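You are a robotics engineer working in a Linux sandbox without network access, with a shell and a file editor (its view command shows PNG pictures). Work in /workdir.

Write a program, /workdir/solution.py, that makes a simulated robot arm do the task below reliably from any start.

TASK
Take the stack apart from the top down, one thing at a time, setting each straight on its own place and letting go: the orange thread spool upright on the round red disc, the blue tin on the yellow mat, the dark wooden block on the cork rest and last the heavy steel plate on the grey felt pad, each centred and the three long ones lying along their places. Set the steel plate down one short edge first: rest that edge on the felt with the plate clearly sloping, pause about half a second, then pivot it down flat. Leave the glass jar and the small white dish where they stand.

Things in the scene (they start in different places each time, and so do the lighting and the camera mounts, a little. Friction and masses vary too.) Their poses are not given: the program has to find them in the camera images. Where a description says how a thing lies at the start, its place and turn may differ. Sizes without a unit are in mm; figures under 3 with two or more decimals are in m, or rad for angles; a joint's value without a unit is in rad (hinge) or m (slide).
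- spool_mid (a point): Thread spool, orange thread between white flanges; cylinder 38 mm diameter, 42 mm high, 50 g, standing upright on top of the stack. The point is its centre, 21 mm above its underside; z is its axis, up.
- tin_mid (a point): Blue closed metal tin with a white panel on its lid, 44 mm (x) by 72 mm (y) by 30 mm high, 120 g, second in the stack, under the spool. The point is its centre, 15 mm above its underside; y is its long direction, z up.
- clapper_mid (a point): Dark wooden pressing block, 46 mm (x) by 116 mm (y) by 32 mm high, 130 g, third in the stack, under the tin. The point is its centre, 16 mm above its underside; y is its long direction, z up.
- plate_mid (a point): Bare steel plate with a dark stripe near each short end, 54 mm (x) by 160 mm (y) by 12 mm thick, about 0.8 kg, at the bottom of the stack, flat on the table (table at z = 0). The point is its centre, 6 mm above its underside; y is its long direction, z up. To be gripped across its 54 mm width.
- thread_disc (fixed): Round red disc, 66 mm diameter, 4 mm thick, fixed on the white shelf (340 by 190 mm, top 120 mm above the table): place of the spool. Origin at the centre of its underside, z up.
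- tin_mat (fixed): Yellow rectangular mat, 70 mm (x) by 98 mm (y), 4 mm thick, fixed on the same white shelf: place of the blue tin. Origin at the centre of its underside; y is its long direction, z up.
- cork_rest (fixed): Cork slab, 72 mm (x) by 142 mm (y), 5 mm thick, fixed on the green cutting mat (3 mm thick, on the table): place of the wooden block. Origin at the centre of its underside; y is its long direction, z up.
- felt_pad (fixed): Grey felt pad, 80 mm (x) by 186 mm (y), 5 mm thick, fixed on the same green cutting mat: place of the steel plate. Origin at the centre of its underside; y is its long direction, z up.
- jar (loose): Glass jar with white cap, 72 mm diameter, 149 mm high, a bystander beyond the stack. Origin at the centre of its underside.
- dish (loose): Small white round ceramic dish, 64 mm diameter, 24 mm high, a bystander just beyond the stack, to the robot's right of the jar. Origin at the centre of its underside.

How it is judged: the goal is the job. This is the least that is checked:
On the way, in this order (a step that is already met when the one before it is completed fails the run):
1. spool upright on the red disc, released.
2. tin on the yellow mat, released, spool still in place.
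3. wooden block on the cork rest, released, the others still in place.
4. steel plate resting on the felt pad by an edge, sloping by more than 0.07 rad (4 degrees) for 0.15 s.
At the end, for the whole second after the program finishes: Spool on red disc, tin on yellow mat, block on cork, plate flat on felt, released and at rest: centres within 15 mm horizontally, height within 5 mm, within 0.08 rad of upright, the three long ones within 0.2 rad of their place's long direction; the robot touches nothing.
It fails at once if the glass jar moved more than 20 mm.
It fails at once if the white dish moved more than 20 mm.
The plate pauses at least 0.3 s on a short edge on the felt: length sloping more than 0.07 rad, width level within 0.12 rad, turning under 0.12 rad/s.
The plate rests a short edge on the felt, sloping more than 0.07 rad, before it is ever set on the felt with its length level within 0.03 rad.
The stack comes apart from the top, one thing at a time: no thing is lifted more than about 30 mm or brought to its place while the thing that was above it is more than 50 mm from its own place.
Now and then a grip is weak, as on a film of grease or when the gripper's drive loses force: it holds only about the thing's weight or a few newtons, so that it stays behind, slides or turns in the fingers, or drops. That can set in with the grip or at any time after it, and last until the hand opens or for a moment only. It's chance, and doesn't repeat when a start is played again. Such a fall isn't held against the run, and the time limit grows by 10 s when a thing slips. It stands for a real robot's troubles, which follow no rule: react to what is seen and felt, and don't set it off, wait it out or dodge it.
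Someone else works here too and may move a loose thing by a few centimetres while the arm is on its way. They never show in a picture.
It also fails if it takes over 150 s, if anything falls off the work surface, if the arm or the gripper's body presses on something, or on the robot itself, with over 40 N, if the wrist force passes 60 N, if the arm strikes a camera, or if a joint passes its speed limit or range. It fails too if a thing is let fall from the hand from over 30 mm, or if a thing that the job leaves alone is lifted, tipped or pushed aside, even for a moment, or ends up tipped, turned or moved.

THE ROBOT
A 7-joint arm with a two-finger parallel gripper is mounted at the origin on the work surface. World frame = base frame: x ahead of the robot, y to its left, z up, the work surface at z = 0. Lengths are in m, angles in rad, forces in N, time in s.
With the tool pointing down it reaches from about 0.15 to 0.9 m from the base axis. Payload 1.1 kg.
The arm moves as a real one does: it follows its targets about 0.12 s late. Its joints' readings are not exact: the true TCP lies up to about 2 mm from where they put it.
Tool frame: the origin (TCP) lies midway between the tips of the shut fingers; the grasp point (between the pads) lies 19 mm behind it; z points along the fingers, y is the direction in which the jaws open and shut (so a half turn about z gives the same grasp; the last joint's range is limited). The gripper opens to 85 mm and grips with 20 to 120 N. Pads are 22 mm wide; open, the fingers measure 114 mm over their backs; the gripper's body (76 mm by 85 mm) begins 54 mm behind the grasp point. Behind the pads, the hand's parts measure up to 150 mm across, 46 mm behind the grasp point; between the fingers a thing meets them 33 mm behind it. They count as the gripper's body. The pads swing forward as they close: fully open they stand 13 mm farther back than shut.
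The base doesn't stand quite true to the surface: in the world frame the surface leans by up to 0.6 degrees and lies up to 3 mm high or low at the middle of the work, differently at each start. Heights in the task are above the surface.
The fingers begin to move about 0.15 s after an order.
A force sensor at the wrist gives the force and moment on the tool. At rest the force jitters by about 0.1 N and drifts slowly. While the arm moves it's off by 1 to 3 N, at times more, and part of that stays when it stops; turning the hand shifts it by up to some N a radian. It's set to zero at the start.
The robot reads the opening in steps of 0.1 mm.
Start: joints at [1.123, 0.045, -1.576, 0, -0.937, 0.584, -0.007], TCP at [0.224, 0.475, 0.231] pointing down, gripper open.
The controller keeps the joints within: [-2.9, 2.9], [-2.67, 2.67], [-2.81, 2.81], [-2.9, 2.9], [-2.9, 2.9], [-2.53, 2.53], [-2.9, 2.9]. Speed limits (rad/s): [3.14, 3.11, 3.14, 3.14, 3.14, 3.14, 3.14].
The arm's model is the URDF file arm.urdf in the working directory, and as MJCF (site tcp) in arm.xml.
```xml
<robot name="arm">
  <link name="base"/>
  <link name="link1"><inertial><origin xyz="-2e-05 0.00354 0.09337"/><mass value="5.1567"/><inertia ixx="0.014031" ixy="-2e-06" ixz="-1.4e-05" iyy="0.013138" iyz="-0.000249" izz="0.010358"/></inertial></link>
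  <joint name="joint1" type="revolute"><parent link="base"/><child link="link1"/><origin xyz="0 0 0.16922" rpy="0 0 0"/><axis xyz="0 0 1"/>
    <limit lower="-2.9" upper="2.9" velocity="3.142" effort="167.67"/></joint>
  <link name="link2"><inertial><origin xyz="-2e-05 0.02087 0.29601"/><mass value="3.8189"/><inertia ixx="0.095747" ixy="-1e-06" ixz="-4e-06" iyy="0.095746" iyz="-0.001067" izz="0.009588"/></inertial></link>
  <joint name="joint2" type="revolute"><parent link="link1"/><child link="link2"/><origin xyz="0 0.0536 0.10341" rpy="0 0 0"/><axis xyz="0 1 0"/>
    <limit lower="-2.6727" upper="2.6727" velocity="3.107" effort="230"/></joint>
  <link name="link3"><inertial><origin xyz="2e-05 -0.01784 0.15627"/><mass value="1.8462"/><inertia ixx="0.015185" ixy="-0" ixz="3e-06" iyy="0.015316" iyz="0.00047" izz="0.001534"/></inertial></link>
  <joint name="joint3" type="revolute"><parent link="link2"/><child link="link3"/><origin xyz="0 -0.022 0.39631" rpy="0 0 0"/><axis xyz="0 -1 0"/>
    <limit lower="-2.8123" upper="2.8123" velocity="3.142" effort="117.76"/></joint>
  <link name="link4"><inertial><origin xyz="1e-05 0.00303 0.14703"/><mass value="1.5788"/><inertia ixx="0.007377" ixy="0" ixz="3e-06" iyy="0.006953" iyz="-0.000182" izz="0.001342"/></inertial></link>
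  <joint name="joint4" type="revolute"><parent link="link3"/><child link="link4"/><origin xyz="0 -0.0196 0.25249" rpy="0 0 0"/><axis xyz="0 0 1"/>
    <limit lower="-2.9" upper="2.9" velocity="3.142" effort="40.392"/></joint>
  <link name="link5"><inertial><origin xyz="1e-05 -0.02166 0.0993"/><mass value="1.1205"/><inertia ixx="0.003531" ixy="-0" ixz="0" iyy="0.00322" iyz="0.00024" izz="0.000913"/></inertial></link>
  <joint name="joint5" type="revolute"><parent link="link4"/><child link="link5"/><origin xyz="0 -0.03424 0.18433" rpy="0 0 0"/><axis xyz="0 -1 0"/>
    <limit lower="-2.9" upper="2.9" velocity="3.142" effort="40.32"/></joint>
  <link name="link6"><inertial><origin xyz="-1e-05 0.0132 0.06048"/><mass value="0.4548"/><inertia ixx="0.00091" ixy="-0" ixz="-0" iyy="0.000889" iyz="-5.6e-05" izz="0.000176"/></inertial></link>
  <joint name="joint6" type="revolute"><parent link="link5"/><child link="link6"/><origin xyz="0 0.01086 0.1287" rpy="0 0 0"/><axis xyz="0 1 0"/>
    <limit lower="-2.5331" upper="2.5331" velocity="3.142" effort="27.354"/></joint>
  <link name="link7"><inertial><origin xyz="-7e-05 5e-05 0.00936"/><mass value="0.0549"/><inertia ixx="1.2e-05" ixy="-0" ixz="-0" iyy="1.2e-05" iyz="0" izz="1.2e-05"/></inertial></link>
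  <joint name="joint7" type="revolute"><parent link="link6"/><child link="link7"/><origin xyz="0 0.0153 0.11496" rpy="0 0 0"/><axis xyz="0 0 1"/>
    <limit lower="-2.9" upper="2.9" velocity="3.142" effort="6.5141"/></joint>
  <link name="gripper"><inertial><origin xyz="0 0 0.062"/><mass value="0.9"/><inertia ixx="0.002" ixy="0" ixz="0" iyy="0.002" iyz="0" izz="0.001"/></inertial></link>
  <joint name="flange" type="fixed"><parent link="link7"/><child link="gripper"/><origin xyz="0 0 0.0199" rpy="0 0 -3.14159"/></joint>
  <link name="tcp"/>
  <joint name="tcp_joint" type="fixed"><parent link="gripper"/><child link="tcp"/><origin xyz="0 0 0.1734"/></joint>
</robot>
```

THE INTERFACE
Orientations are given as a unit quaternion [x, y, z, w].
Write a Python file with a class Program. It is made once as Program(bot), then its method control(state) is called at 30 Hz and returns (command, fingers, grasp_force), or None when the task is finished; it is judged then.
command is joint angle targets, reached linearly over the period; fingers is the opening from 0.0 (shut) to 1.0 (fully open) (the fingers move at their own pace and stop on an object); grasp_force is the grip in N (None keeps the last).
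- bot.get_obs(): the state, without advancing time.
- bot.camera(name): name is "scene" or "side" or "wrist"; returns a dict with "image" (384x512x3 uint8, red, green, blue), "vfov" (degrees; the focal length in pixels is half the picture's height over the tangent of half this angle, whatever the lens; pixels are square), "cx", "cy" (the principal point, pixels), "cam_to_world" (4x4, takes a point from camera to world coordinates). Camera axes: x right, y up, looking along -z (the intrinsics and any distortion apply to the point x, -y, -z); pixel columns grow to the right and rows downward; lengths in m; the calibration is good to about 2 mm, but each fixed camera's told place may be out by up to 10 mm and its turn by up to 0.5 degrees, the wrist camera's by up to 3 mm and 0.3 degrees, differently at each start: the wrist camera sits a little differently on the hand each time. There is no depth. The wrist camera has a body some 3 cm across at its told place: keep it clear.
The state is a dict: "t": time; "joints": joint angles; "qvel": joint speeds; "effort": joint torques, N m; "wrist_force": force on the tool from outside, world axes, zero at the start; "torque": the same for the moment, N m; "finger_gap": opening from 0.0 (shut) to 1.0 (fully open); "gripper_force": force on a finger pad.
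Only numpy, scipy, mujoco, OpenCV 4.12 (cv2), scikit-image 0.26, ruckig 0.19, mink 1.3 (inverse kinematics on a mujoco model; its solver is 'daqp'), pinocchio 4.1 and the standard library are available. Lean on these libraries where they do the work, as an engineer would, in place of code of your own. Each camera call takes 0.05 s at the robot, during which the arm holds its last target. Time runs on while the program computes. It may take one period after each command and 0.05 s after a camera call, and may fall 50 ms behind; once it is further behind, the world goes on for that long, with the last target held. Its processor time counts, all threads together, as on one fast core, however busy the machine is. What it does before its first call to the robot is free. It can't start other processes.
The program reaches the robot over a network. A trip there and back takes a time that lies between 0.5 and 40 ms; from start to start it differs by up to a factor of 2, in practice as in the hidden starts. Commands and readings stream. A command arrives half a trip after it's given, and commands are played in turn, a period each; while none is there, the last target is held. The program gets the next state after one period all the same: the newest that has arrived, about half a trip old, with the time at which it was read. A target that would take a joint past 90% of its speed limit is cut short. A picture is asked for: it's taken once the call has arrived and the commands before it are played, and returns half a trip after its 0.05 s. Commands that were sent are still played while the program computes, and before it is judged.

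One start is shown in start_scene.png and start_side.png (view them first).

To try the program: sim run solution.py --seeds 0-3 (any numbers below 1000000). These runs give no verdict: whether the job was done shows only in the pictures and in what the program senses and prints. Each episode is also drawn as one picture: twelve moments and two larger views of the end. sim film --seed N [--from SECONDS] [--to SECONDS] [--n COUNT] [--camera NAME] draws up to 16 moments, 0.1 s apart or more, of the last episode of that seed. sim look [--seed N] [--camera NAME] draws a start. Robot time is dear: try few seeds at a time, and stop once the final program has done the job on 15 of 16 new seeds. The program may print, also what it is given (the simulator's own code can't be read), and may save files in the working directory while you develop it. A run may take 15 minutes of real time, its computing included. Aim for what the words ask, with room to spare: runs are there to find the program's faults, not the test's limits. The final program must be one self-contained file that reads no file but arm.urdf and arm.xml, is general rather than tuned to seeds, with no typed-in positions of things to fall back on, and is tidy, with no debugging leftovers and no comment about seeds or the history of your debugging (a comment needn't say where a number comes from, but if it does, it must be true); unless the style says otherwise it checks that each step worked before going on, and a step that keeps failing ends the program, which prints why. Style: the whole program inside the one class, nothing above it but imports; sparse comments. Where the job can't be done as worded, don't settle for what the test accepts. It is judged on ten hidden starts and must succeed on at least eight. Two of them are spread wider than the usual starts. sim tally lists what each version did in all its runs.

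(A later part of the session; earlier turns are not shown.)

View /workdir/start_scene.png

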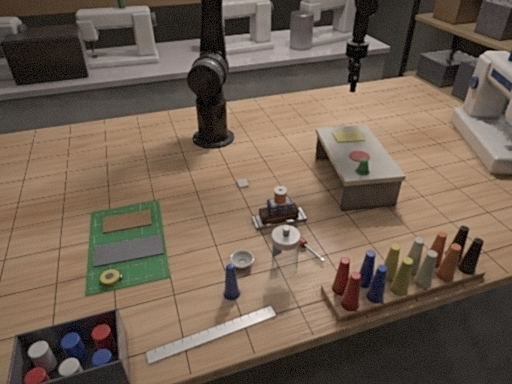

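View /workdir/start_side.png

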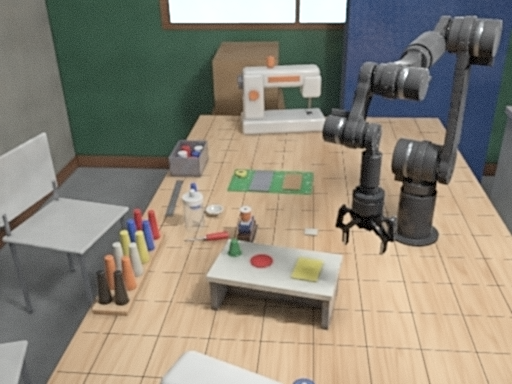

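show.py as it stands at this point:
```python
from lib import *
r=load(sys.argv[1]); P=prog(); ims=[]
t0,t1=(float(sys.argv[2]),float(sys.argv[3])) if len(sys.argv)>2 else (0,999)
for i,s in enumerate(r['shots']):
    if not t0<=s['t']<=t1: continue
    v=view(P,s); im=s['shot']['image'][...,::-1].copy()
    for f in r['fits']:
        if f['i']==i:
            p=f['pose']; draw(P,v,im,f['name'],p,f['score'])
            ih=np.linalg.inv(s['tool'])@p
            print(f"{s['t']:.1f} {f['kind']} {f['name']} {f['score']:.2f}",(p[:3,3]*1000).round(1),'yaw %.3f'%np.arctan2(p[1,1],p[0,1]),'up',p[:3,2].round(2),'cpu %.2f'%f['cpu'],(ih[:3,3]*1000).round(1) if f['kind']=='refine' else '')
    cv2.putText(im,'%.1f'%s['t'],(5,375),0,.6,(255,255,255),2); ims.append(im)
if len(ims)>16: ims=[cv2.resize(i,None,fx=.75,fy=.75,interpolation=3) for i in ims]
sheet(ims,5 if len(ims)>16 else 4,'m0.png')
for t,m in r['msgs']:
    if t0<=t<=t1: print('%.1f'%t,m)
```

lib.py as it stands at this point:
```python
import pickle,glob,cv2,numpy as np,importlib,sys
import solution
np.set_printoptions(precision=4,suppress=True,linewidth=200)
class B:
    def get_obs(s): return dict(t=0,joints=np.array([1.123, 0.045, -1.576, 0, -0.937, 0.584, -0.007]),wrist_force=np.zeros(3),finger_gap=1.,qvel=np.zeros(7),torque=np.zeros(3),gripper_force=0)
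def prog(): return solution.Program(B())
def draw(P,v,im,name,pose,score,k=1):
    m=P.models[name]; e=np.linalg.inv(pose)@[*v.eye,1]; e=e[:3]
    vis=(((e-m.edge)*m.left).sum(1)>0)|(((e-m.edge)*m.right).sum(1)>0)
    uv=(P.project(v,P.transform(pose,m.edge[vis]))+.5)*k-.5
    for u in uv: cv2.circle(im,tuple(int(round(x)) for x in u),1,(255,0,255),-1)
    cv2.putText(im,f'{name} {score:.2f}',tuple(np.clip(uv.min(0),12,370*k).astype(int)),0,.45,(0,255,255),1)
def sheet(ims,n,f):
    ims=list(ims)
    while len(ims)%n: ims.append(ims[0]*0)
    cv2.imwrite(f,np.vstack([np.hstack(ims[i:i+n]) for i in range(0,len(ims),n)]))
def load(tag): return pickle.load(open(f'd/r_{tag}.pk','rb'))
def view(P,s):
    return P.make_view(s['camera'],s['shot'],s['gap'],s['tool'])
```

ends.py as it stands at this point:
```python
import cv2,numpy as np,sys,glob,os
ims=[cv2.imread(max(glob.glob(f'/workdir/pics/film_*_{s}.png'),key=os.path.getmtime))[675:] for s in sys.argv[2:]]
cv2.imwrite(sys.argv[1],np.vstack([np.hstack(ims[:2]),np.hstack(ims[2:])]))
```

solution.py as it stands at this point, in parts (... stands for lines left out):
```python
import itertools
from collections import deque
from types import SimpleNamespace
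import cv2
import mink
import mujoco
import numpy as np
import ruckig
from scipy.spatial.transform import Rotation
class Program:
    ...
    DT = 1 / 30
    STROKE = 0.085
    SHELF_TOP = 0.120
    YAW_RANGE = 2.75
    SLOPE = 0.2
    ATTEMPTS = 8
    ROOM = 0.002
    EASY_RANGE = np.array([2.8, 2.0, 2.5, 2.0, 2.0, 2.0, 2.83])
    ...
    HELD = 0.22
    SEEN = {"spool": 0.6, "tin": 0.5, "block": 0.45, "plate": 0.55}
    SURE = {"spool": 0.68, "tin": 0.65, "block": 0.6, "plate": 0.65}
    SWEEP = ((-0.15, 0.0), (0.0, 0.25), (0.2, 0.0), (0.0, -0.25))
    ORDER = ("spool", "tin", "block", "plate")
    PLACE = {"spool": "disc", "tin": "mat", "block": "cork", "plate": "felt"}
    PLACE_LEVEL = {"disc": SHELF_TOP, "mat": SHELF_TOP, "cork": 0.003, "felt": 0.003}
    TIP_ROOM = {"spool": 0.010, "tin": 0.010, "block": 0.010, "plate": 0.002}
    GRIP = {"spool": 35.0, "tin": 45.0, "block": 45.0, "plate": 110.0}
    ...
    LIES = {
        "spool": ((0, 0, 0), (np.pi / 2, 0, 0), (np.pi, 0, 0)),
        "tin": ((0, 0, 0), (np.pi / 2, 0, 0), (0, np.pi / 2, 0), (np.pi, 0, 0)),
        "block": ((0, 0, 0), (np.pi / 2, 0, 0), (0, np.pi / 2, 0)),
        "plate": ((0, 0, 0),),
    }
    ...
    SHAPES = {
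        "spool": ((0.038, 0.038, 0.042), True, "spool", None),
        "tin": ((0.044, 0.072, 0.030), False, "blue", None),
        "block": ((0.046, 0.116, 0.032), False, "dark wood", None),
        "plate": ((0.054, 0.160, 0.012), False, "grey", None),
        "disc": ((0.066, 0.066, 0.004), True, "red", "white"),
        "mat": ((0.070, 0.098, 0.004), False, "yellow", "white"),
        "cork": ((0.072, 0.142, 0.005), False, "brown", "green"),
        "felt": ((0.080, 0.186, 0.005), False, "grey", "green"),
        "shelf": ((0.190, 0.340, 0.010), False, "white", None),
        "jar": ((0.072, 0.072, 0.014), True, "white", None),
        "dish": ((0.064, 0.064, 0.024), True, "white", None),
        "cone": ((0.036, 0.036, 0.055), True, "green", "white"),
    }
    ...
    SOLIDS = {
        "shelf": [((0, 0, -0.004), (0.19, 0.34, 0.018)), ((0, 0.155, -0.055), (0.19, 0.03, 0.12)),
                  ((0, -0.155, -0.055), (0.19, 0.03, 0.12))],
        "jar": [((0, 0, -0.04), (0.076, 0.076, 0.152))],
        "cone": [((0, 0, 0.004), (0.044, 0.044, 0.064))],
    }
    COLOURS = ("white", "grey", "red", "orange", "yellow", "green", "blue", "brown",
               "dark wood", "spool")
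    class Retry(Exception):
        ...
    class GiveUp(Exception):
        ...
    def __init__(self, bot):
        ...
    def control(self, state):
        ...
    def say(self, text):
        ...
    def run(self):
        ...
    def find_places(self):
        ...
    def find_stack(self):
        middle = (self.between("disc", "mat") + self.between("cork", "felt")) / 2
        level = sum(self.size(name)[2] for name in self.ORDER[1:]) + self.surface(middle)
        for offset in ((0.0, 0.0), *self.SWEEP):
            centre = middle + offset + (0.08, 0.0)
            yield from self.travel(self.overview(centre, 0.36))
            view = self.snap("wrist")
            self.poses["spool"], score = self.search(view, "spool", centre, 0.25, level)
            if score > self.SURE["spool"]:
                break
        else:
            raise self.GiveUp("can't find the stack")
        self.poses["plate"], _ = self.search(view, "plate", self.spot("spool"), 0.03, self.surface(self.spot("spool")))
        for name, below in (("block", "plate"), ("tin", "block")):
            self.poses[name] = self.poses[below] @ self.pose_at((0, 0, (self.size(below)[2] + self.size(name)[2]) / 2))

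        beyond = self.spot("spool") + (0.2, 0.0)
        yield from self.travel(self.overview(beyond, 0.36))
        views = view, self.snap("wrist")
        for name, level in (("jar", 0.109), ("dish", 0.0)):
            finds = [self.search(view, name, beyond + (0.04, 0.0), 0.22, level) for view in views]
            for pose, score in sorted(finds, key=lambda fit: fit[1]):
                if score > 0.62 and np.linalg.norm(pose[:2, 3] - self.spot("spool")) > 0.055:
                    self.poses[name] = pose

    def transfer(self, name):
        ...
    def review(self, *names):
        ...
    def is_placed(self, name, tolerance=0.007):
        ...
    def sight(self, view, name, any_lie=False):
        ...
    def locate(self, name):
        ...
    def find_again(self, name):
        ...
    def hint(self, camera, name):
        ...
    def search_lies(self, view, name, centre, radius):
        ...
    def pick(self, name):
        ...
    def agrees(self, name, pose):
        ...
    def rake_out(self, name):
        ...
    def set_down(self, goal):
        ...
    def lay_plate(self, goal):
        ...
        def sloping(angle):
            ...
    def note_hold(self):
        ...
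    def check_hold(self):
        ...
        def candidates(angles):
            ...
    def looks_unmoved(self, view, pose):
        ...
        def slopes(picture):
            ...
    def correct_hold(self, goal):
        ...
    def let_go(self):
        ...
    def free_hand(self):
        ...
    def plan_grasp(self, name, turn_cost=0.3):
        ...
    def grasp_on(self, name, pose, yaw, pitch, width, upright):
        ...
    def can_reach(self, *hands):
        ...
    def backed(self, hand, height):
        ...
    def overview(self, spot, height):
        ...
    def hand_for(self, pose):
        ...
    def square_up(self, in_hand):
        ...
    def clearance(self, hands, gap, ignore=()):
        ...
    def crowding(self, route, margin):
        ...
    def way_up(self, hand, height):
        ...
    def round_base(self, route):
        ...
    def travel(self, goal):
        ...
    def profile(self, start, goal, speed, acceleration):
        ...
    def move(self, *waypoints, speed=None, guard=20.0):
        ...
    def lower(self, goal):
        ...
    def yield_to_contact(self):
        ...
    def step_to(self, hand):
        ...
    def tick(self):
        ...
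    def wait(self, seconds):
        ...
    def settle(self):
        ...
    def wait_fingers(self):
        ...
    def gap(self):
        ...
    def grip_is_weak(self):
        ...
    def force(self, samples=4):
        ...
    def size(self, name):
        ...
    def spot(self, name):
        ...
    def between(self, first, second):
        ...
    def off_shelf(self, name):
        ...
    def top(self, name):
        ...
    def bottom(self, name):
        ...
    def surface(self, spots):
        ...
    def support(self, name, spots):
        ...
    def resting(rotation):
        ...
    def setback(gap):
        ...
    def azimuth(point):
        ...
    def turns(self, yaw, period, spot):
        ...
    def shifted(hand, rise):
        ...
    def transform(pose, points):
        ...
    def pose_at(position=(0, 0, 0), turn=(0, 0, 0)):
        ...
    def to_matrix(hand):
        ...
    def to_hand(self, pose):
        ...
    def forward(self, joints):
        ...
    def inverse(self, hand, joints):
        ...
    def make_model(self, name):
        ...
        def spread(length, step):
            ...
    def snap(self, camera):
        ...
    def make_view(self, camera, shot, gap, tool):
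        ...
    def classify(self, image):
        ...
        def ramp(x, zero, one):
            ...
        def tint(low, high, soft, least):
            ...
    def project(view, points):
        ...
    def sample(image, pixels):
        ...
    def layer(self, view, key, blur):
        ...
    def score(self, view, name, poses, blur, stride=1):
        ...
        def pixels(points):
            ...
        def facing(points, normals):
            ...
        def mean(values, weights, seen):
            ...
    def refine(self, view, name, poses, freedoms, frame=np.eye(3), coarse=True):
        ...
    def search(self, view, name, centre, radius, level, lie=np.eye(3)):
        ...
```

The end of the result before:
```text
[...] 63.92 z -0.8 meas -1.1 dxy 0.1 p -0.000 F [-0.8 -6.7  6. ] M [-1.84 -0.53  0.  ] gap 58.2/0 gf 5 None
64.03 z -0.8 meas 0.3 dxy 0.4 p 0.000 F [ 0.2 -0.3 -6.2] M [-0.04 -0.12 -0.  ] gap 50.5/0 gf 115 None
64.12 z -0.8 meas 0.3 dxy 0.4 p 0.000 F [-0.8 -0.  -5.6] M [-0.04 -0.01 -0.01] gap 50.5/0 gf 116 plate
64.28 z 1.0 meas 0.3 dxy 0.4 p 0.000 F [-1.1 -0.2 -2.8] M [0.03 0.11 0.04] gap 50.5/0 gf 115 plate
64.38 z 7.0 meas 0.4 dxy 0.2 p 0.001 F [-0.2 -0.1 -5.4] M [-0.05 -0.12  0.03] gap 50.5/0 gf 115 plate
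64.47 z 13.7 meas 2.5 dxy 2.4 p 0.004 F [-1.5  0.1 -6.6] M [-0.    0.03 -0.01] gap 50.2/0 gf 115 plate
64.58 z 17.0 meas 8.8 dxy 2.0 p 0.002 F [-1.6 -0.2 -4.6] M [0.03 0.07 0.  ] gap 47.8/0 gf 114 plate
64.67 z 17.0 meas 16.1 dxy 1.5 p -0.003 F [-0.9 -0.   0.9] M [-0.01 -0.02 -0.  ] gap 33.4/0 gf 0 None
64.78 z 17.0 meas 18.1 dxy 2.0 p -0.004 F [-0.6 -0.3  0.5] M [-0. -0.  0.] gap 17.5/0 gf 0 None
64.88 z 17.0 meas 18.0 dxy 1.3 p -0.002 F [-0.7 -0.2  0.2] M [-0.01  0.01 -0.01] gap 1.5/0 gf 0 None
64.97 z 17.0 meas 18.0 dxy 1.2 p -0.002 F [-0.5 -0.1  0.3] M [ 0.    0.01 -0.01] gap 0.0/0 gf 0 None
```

```bash
cd /workdir && python show.py 38726 11 13 >/dev/null; python - <<'E'
from lib import *
import glob
for f in sorted(glob.glob('d/r_*.pk')):
    try: r=pickle.load(open(f,'rb'))
    except Exception: continue
    sp=[x for x in r['fits'] if x['name']=='spool' and x['kind']=='search']
    js=[x for x in r['fits'] if x['name'] in('jar','dish')]
    if sp and js: print(f[4:-3],sp[0]['pose'][:2,3].round(2),' | '.join('%s %.2f %s'%(x['name'],x['score'],(x['pose'][:2,3]-sp[0]['pose'][:2,3]).round(2)) for x in js))
E
```

View /workdir/m0.png

```text
12231 [ 0.46 -0.13] jar 0.45 [0.02 0.  ] | jar 0.73 [0.35 0.11] | dish 0.51 [ 0.03 -0.03] | dish 0.91 [ 0.26 -0.  ]
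13149 [ 0.52 -0.06] jar 0.83 [0.29 0.03] | dish 0.95 [ 0.15 -0.01]
13444 [0.51 0.07] jar 0.52 [ 0.01 -0.  ] | jar 0.83 [ 0.3  -0.08] | dish 0.70 [0.01 0.03] | dish 0.85 [ 0.15 -0.17]
21355 [0.48 0.06] jar 0.77 [ 0.26 -0.  ] | dish 0.76 [ 0.19 -0.18]
21391 [ 0.65 -0.06] jar 0.39 [ 0.04 -0.09] | jar 0.79 [0.16 0.06] | dish 0.79 [ 0.06 -0.1 ] | dish 0.70 [ 0.06 -0.1 ]
21520 [ 0.66 -0.03] jar 0.47 [ 0.05 -0.07] | jar 0.79 [0.1  0.05] | dish 0.71 [0.01 0.01] | dish 0.91 [ 0.08 -0.07]
23366 [ 0.59 -0.09] jar 0.46 [ 0.06 -0.06] | jar 0.67 [0.18 0.11] | dish 0.71 [0.17 0.01] | dish 0.93 [0.16 0.01]
23597 [0.59 0.05] jar 0.80 [ 0.18 -0.01] | dish 0.80 [ 0.14 -0.15]
23899 [ 0.49 -0.04] jar 0.40 [0.   0.02] | dish 0.82 [ 0.2  -0.04]
2541 [ 0.45 -0.13] jar 0.49 [ 0.11 -0.1 ] | jar 0.79 [0.3  0.16] | dish 0.78 [ 0.22 -0.01] | dish 0.95 [ 0.22 -0.01]
26172 [ 0.54 -0.03] jar 0.44 [ 0.15 -0.07] | jar 0.82 [0.24 0.05] | dish 0.82 [ 0.17 -0.08] | dish 0.93 [ 0.16 -0.08]
26955 [ 0.63 -0.05] jar 0.75 [0.13 0.06] | jar 0.85 [0.13 0.06] | dish 0.82 [ 0.1  -0.04] | dish 0.93 [ 0.1  -0.03]
29625 [0.55 0.02] jar 0.79 [ 0.22 -0.05] | dish 0.86 [ 0.15 -0.13]
30930 [ 0.54 -0.08] jar 0.48 [ 0.18 -0.05] | jar 0.73 [0.22 0.12] | dish 0.91 [0.14 0.07] | dish 0.88 [0.13 0.07]
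30969 [ 0.43 -0.1 ] jar 0.48 [ 0.14 -0.1 ] | jar 0.75 [0.33 0.12] | dish 0.53 [ 0.05 -0.14] | dish 0.91 [0.28 0.01]
33412 [ 0.49 -0.02] jar 0.78 [0.29 0.05] | dish 0.92 [ 0.19 -0.08]
33719 [ 0.7  -0.07] jar 0.47 [-0.12 -0.17] | jar 0.71 [0.07 0.1 ] | dish 0.47 [-0.18 -0.18] | dish 0.90 [ 0.02 -0.02]
38726 [0.42 0.06] jar 0.54 [ 0.01 -0.03] | jar 0.63 [0.05 0.1 ] | dish 0.69 [ 0.31 -0.21] | dish 0.73 [ 0.3  -0.21]
3907 [0.48 0.04] jar 0.49 [0.08 0.15] | jar 0.87 [ 0.28 -0.07] | dish 0.81 [ 0.2  -0.21] | dish 0.78 [ 0.2  -0.21]
39686 [ 0.65 -0.07] jar 0.45 [0.1  0.06] | jar 0.80 [0.12 0.09] | dish 0.74 [0.02 0.01] | dish 0.83 [ 0.2  -0.05]
39904 [0.61 0.1 ] jar 0.42 [ 0.11 -0.16] | jar 0.87 [ 0.17 -0.09] | dish 0.74 [ 0.12 -0.18] | dish 0.82 [ 0.12 -0.18]
51293 [ 0.6  -0.01] jar 0.74 [0.16 0.03] | dish 0.91 [ 0.12 -0.11]
```

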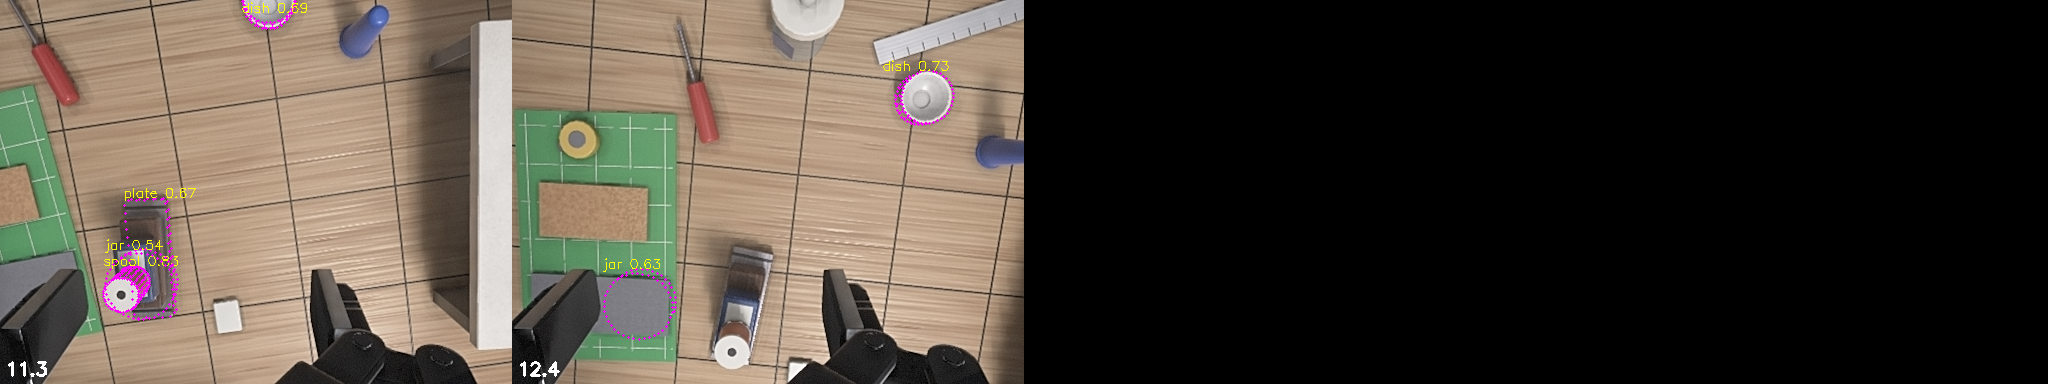

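```bash
cd /workdir && cat lib.py lk2.py | head -80; ls d | wc -l; ls pics | sed 's/_.*//' | sort | uniq -c
```

```text
import pickle,glob,cv2,numpy as np,importlib,sys
import solution
np.set_printoptions(precision=4,suppress=True,linewidth=200)
class B:
    def get_obs(s): return dict(t=0,joints=np.array([1.123, 0.045, -1.576, 0, -0.937, 0.584, -0.007]),wrist_force=np.zeros(3),finger_gap=1.,qvel=np.zeros(7),torque=np.zeros(3),gripper_force=0)
def prog(): return solution.Program(B())
def draw(P,v,im,name,pose,score,k=1):
    m=P.models[name]; e=np.linalg.inv(pose)@[*v.eye,1]; e=e[:3]
    vis=(((e-m.edge)*m.left).sum(1)>0)|(((e-m.edge)*m.right).sum(1)>0)
    uv=(P.project(v,P.transform(pose,m.edge[vis]))+.5)*k-.5
    for u in uv: cv2.circle(im,tuple(int(round(x)) for x in u),1,(255,0,255),-1)
    cv2.putText(im,f'{name} {score:.2f}',tuple(np.clip(uv.min(0),12,370*k).astype(int)),0,.45,(0,255,255),1)
def sheet(ims,n,f):
    ims=list(ims)
    while len(ims)%n: ims.append(ims[0]*0)
    cv2.imwrite(f,np.vstack([np.hstack(ims[i:i+n]) for i in range(0,len(ims),n)]))
def load(tag): return pickle.load(open(f'd/r_{tag}.pk','rb'))
def view(P,s):
    return P.make_view(s['camera'],s['shot'],s['gap'],s['tool'])
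exec(open('lk.py').read().split('ims=[]')[0])
out=[]
for f in sorted(glob.glob('looks/*.png')):
    im=cv2.imread(f); v=P.make_view('scene',dict(c[0],image=im[...,::-1].copy(),cam_to_world=T),.085,None); sc={}
    for n,l in P.PLACE_LEVEL.items():
        P.poses[n],sc[n]=P.search(v,n,(.5,0),.75,l)
    P.poses['shelf'],sc['shelf']=P.search(v,'shelf',P.between('disc','mat'),.1,.11)
    P.poses['cone'],s=P.search(v,'cone',P.between('disc','mat'),.22,.12); sc['cone']=s+.2
    for n in sc: draw(P,v,im,n,P.poses[n],sc[n])
    d=[np.linalg.norm(P.spot(a)-P.spot(b)) for a,b in (('disc','mat'),('cork','felt'),('cone','shelf'))]+[np.linalg.norm(P.between('disc','mat')-P.spot('shelf')),abs(P.poses['mat'][:3,1]@P.poses['shelf'][:3,1])]
    out.append((min(sc.values()),f,im,d))
D=np.array([o[3] for o in out]); print(D.min(0),D.max(0))
out.sort(key=lambda o:o[0]); sheet([o[2] for o in out[:8]],4,'m0.png'); print([o[1] for o in out[:8]])
28
     53 film
      9 look
      5 part
```

```bash
cd /workdir && ls looks | wc -l; cat > lk3.py <<'E'
exec(open('lk.py').read().split('ims=[]')[0])
P.SHAPES['bc']=((0.036,0.036,0.09),True,'blue',None); P.models['bc']=P.make_model('bc')
out=[]
def segd(p,a,b):
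    t=np.clip((p-a)@(b-a)/((b-a)@(b-a)),0,1); return np.linalg.norm(p-a-t*(b-a))
for f in sorted(glob.glob('looks/*.png')):
    im=cv2.imread(f); v=P.make_view('scene',dict(c[0],image=im[...,::-1].copy(),cam_to_world=T),.085,None); sc={}
    for n,l in (('cork',.003),('felt',.003)): P.poses[n],sc[n]=P.search(v,n,(.5,0),.75,l)
    P.poses['spool'],sc['spool']=P.search(v,'spool',(.55,0),.2,.074)
    P.poses['bc'],sc['bc']=P.search(v,'bc',(.75,-.2),.16,0)
    for n in sc: draw(P,v,im,n,P.poses[n],sc[n])
    d=min(segd(P.spot('bc'),P.spot('spool'),P.spot(n)) for n in('cork','felt'))
    out.append((d,f,im,P.spot('bc'),sc['bc']))
out.sort(key=lambda o:o[0]); print([(round(o[0],3),o[1],o[3].round(2),round(float(o[4]),2)) for o in out[:12]])
print(np.percentile([o[3] for o in out],[0,10,50,90,100],axis=0))
sheet([o[2] for o in out[:8]],4,'m0.png')
E
python lk3.py
```

View /workdir/m0.png

```text
160
[(np.float64(0.033), 'looks/186.png', array([ 0.69, -0.07]), 0.27), (np.float64(0.057), 'looks/193.png', array([ 0.71, -0.11]), 0.26), (np.float64(0.078), 'looks/228.png', array([ 0.68, -0.38]), 0.27), (np.float64(0.097), 'looks/105.png', array([ 0.58, -0.36]), 0.28), (np.float64(0.116), 'looks/194.png', array([ 0.72, -0.02]), 0.41), (np.float64(0.122), 'looks/150.png', array([ 0.75, -0.18]), 0.3), (np.float64(0.134), 'looks/125.png', array([ 0.8 , -0.13]), 0.49), (np.float64(0.142), 'looks/131.png', array([ 0.77, -0.21]), 0.43), (np.float64(0.142), 'looks/216.png', array([ 0.65, -0.01]), 0.62), (np.float64(0.151), 'looks/181.png', array([ 0.82, -0.16]), 0.59), (np.float64(0.153), 'looks/111.png', array([ 0.76, -0.18]), 0.51), (np.float64(0.16), 'looks/238.png', array([ 0.81, -0.14]), 0.63)]
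[[ 0.5759 -0.3783]
 [ 0.7525 -0.1981]
 [ 0.7941 -0.1651]
 [ 0.8346 -0.1288]
 [ 0.9188 -0.0058]]
```

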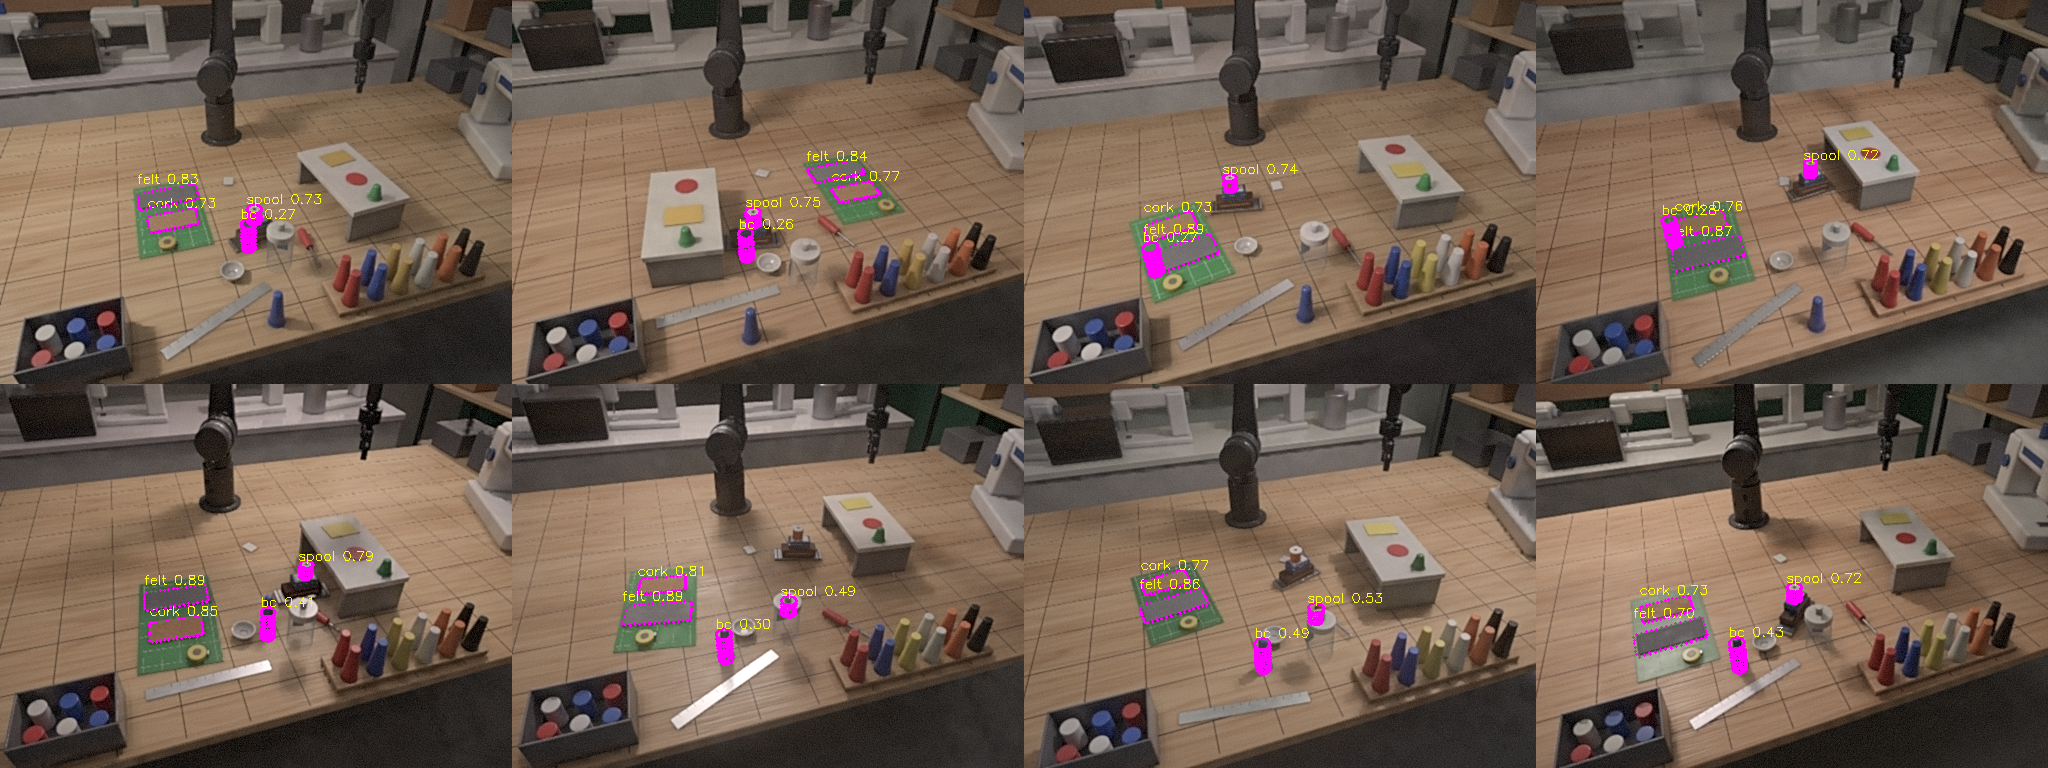

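```bash
cd /workdir && python - <<'E'
s=open('solution.py').read()
a="""                if score > 0.62 and np.linalg.norm(pose[:2, 3] - self.spot("spool")) > 0.055:
"""
b="""                # The top of the stack and the felt's ends can pass for either.
                to_stack, to_felt = (np.linalg.norm(pose[:2, 3] - self.spot(decoy)) for decoy in ("spool", "felt"))
                if score > 0.64 and to_stack > 0.055 and to_felt > 0.12:
"""
assert s.count(a)==1
open('solution.py','w').write(s.replace(a,b))
E
awk 'length>120' solution.py; md5sum solution.py; sim run solution.py --seeds 330-333; python ends.py m1.png 330 331 332 333
```

View /workdir/m1.png

```text
83269f0948f4cdbacf7f9a0da98bc273  solution.py
seed 330: ran (78.18 s, 0.71 s of it while the program computed)
  peaks (forces smoothed over 0.04 s; joint_speed as a share of its limit): {'wrist_N': 11.26, 'joint_speed': 0.51}
  printed:
    [ 26.6 s] the spool is in its place, 0 mm off centre
    [ 40.1 s] the tin is in its place, 2 mm off centre
    [ 54.4 s] the block is in its place, 1 mm off centre
    [ 67.8 s] the plate's edge bears 3.4 N at a slope of 0.20 rad
    [ 71.4 s] the plate is in its place, 1 mm off centre
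    [ 76.8 s] done
seed 331: ran (77.07 s, 0.72 s of it while the program computed)
  peaks (forces smoothed over 0.04 s; joint_speed as a share of its limit): {'wrist_N': 15.28, 'joint_speed': 0.62}
  printed:
    [ 25.9 s] the spool is in its place, 2 mm off centre
    [ 38.2 s] the tin is in its place, 3 mm off centre
    [ 53.3 s] the block is in its place, 1 mm off centre
    [ 66.7 s] the plate's edge bears 4.0 N at a slope of 0.20 rad
    [ 70.3 s] the plate is in its place, 1 mm off centre
    [ 75.7 s] done
seed 332: ran (84.13 s, 0.74 s of it while the program computed)
  peaks (forces smoothed over 0.04 s; joint_speed as a share of its limit): {'wrist_N': 16.63, 'joint_speed': 0.45}
  printed:
    [ 26.3 s] the spool is in its place, 1 mm off centre
    [ 39.0 s] the tin is in its place, 2 mm off centre
    [ 48.1 s] block: it doesn't sit right in the fingers
    [ 59.9 s] the block is in its place, 1 mm off centre
    [ 73.8 s] the plate's edge bears 3.8 N at a slope of 0.20 rad
    [ 77.4 s] the plate is in its place, 1 mm off centre
    [ 82.8 s] done
seed 333: ran (74.3 s, 0.72 s of it while the program computed)
  peaks (forces smoothed over 0.04 s; joint_speed as a share of its limit): {'wrist_N': 16.36, 'joint_speed': 0.56}
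  printed:
    [ 25.0 s] the spool is in its place, 2 mm off centre
    [ 37.2 s] the tin is in its place, 2 mm off centre
    [ 51.0 s] the block is in its place, 1 mm off centre
    [ 64.0 s] the plate's edge bears 4.3 N at a slope of 0.20 rad
    [ 67.6 s] the plate is in its place, 0 mm off centre
    [ 72.9 s] done
seed 330 drawn, picture: /workdir/pics/film_59_330.png
seed 331 drawn, picture: /workdir/pics/film_59_331.png
seed 332 drawn, picture: /workdir/pics/film_59_332.png
seed 333 drawn, picture: /workdir/pics/film_59_333.png
4 run
```

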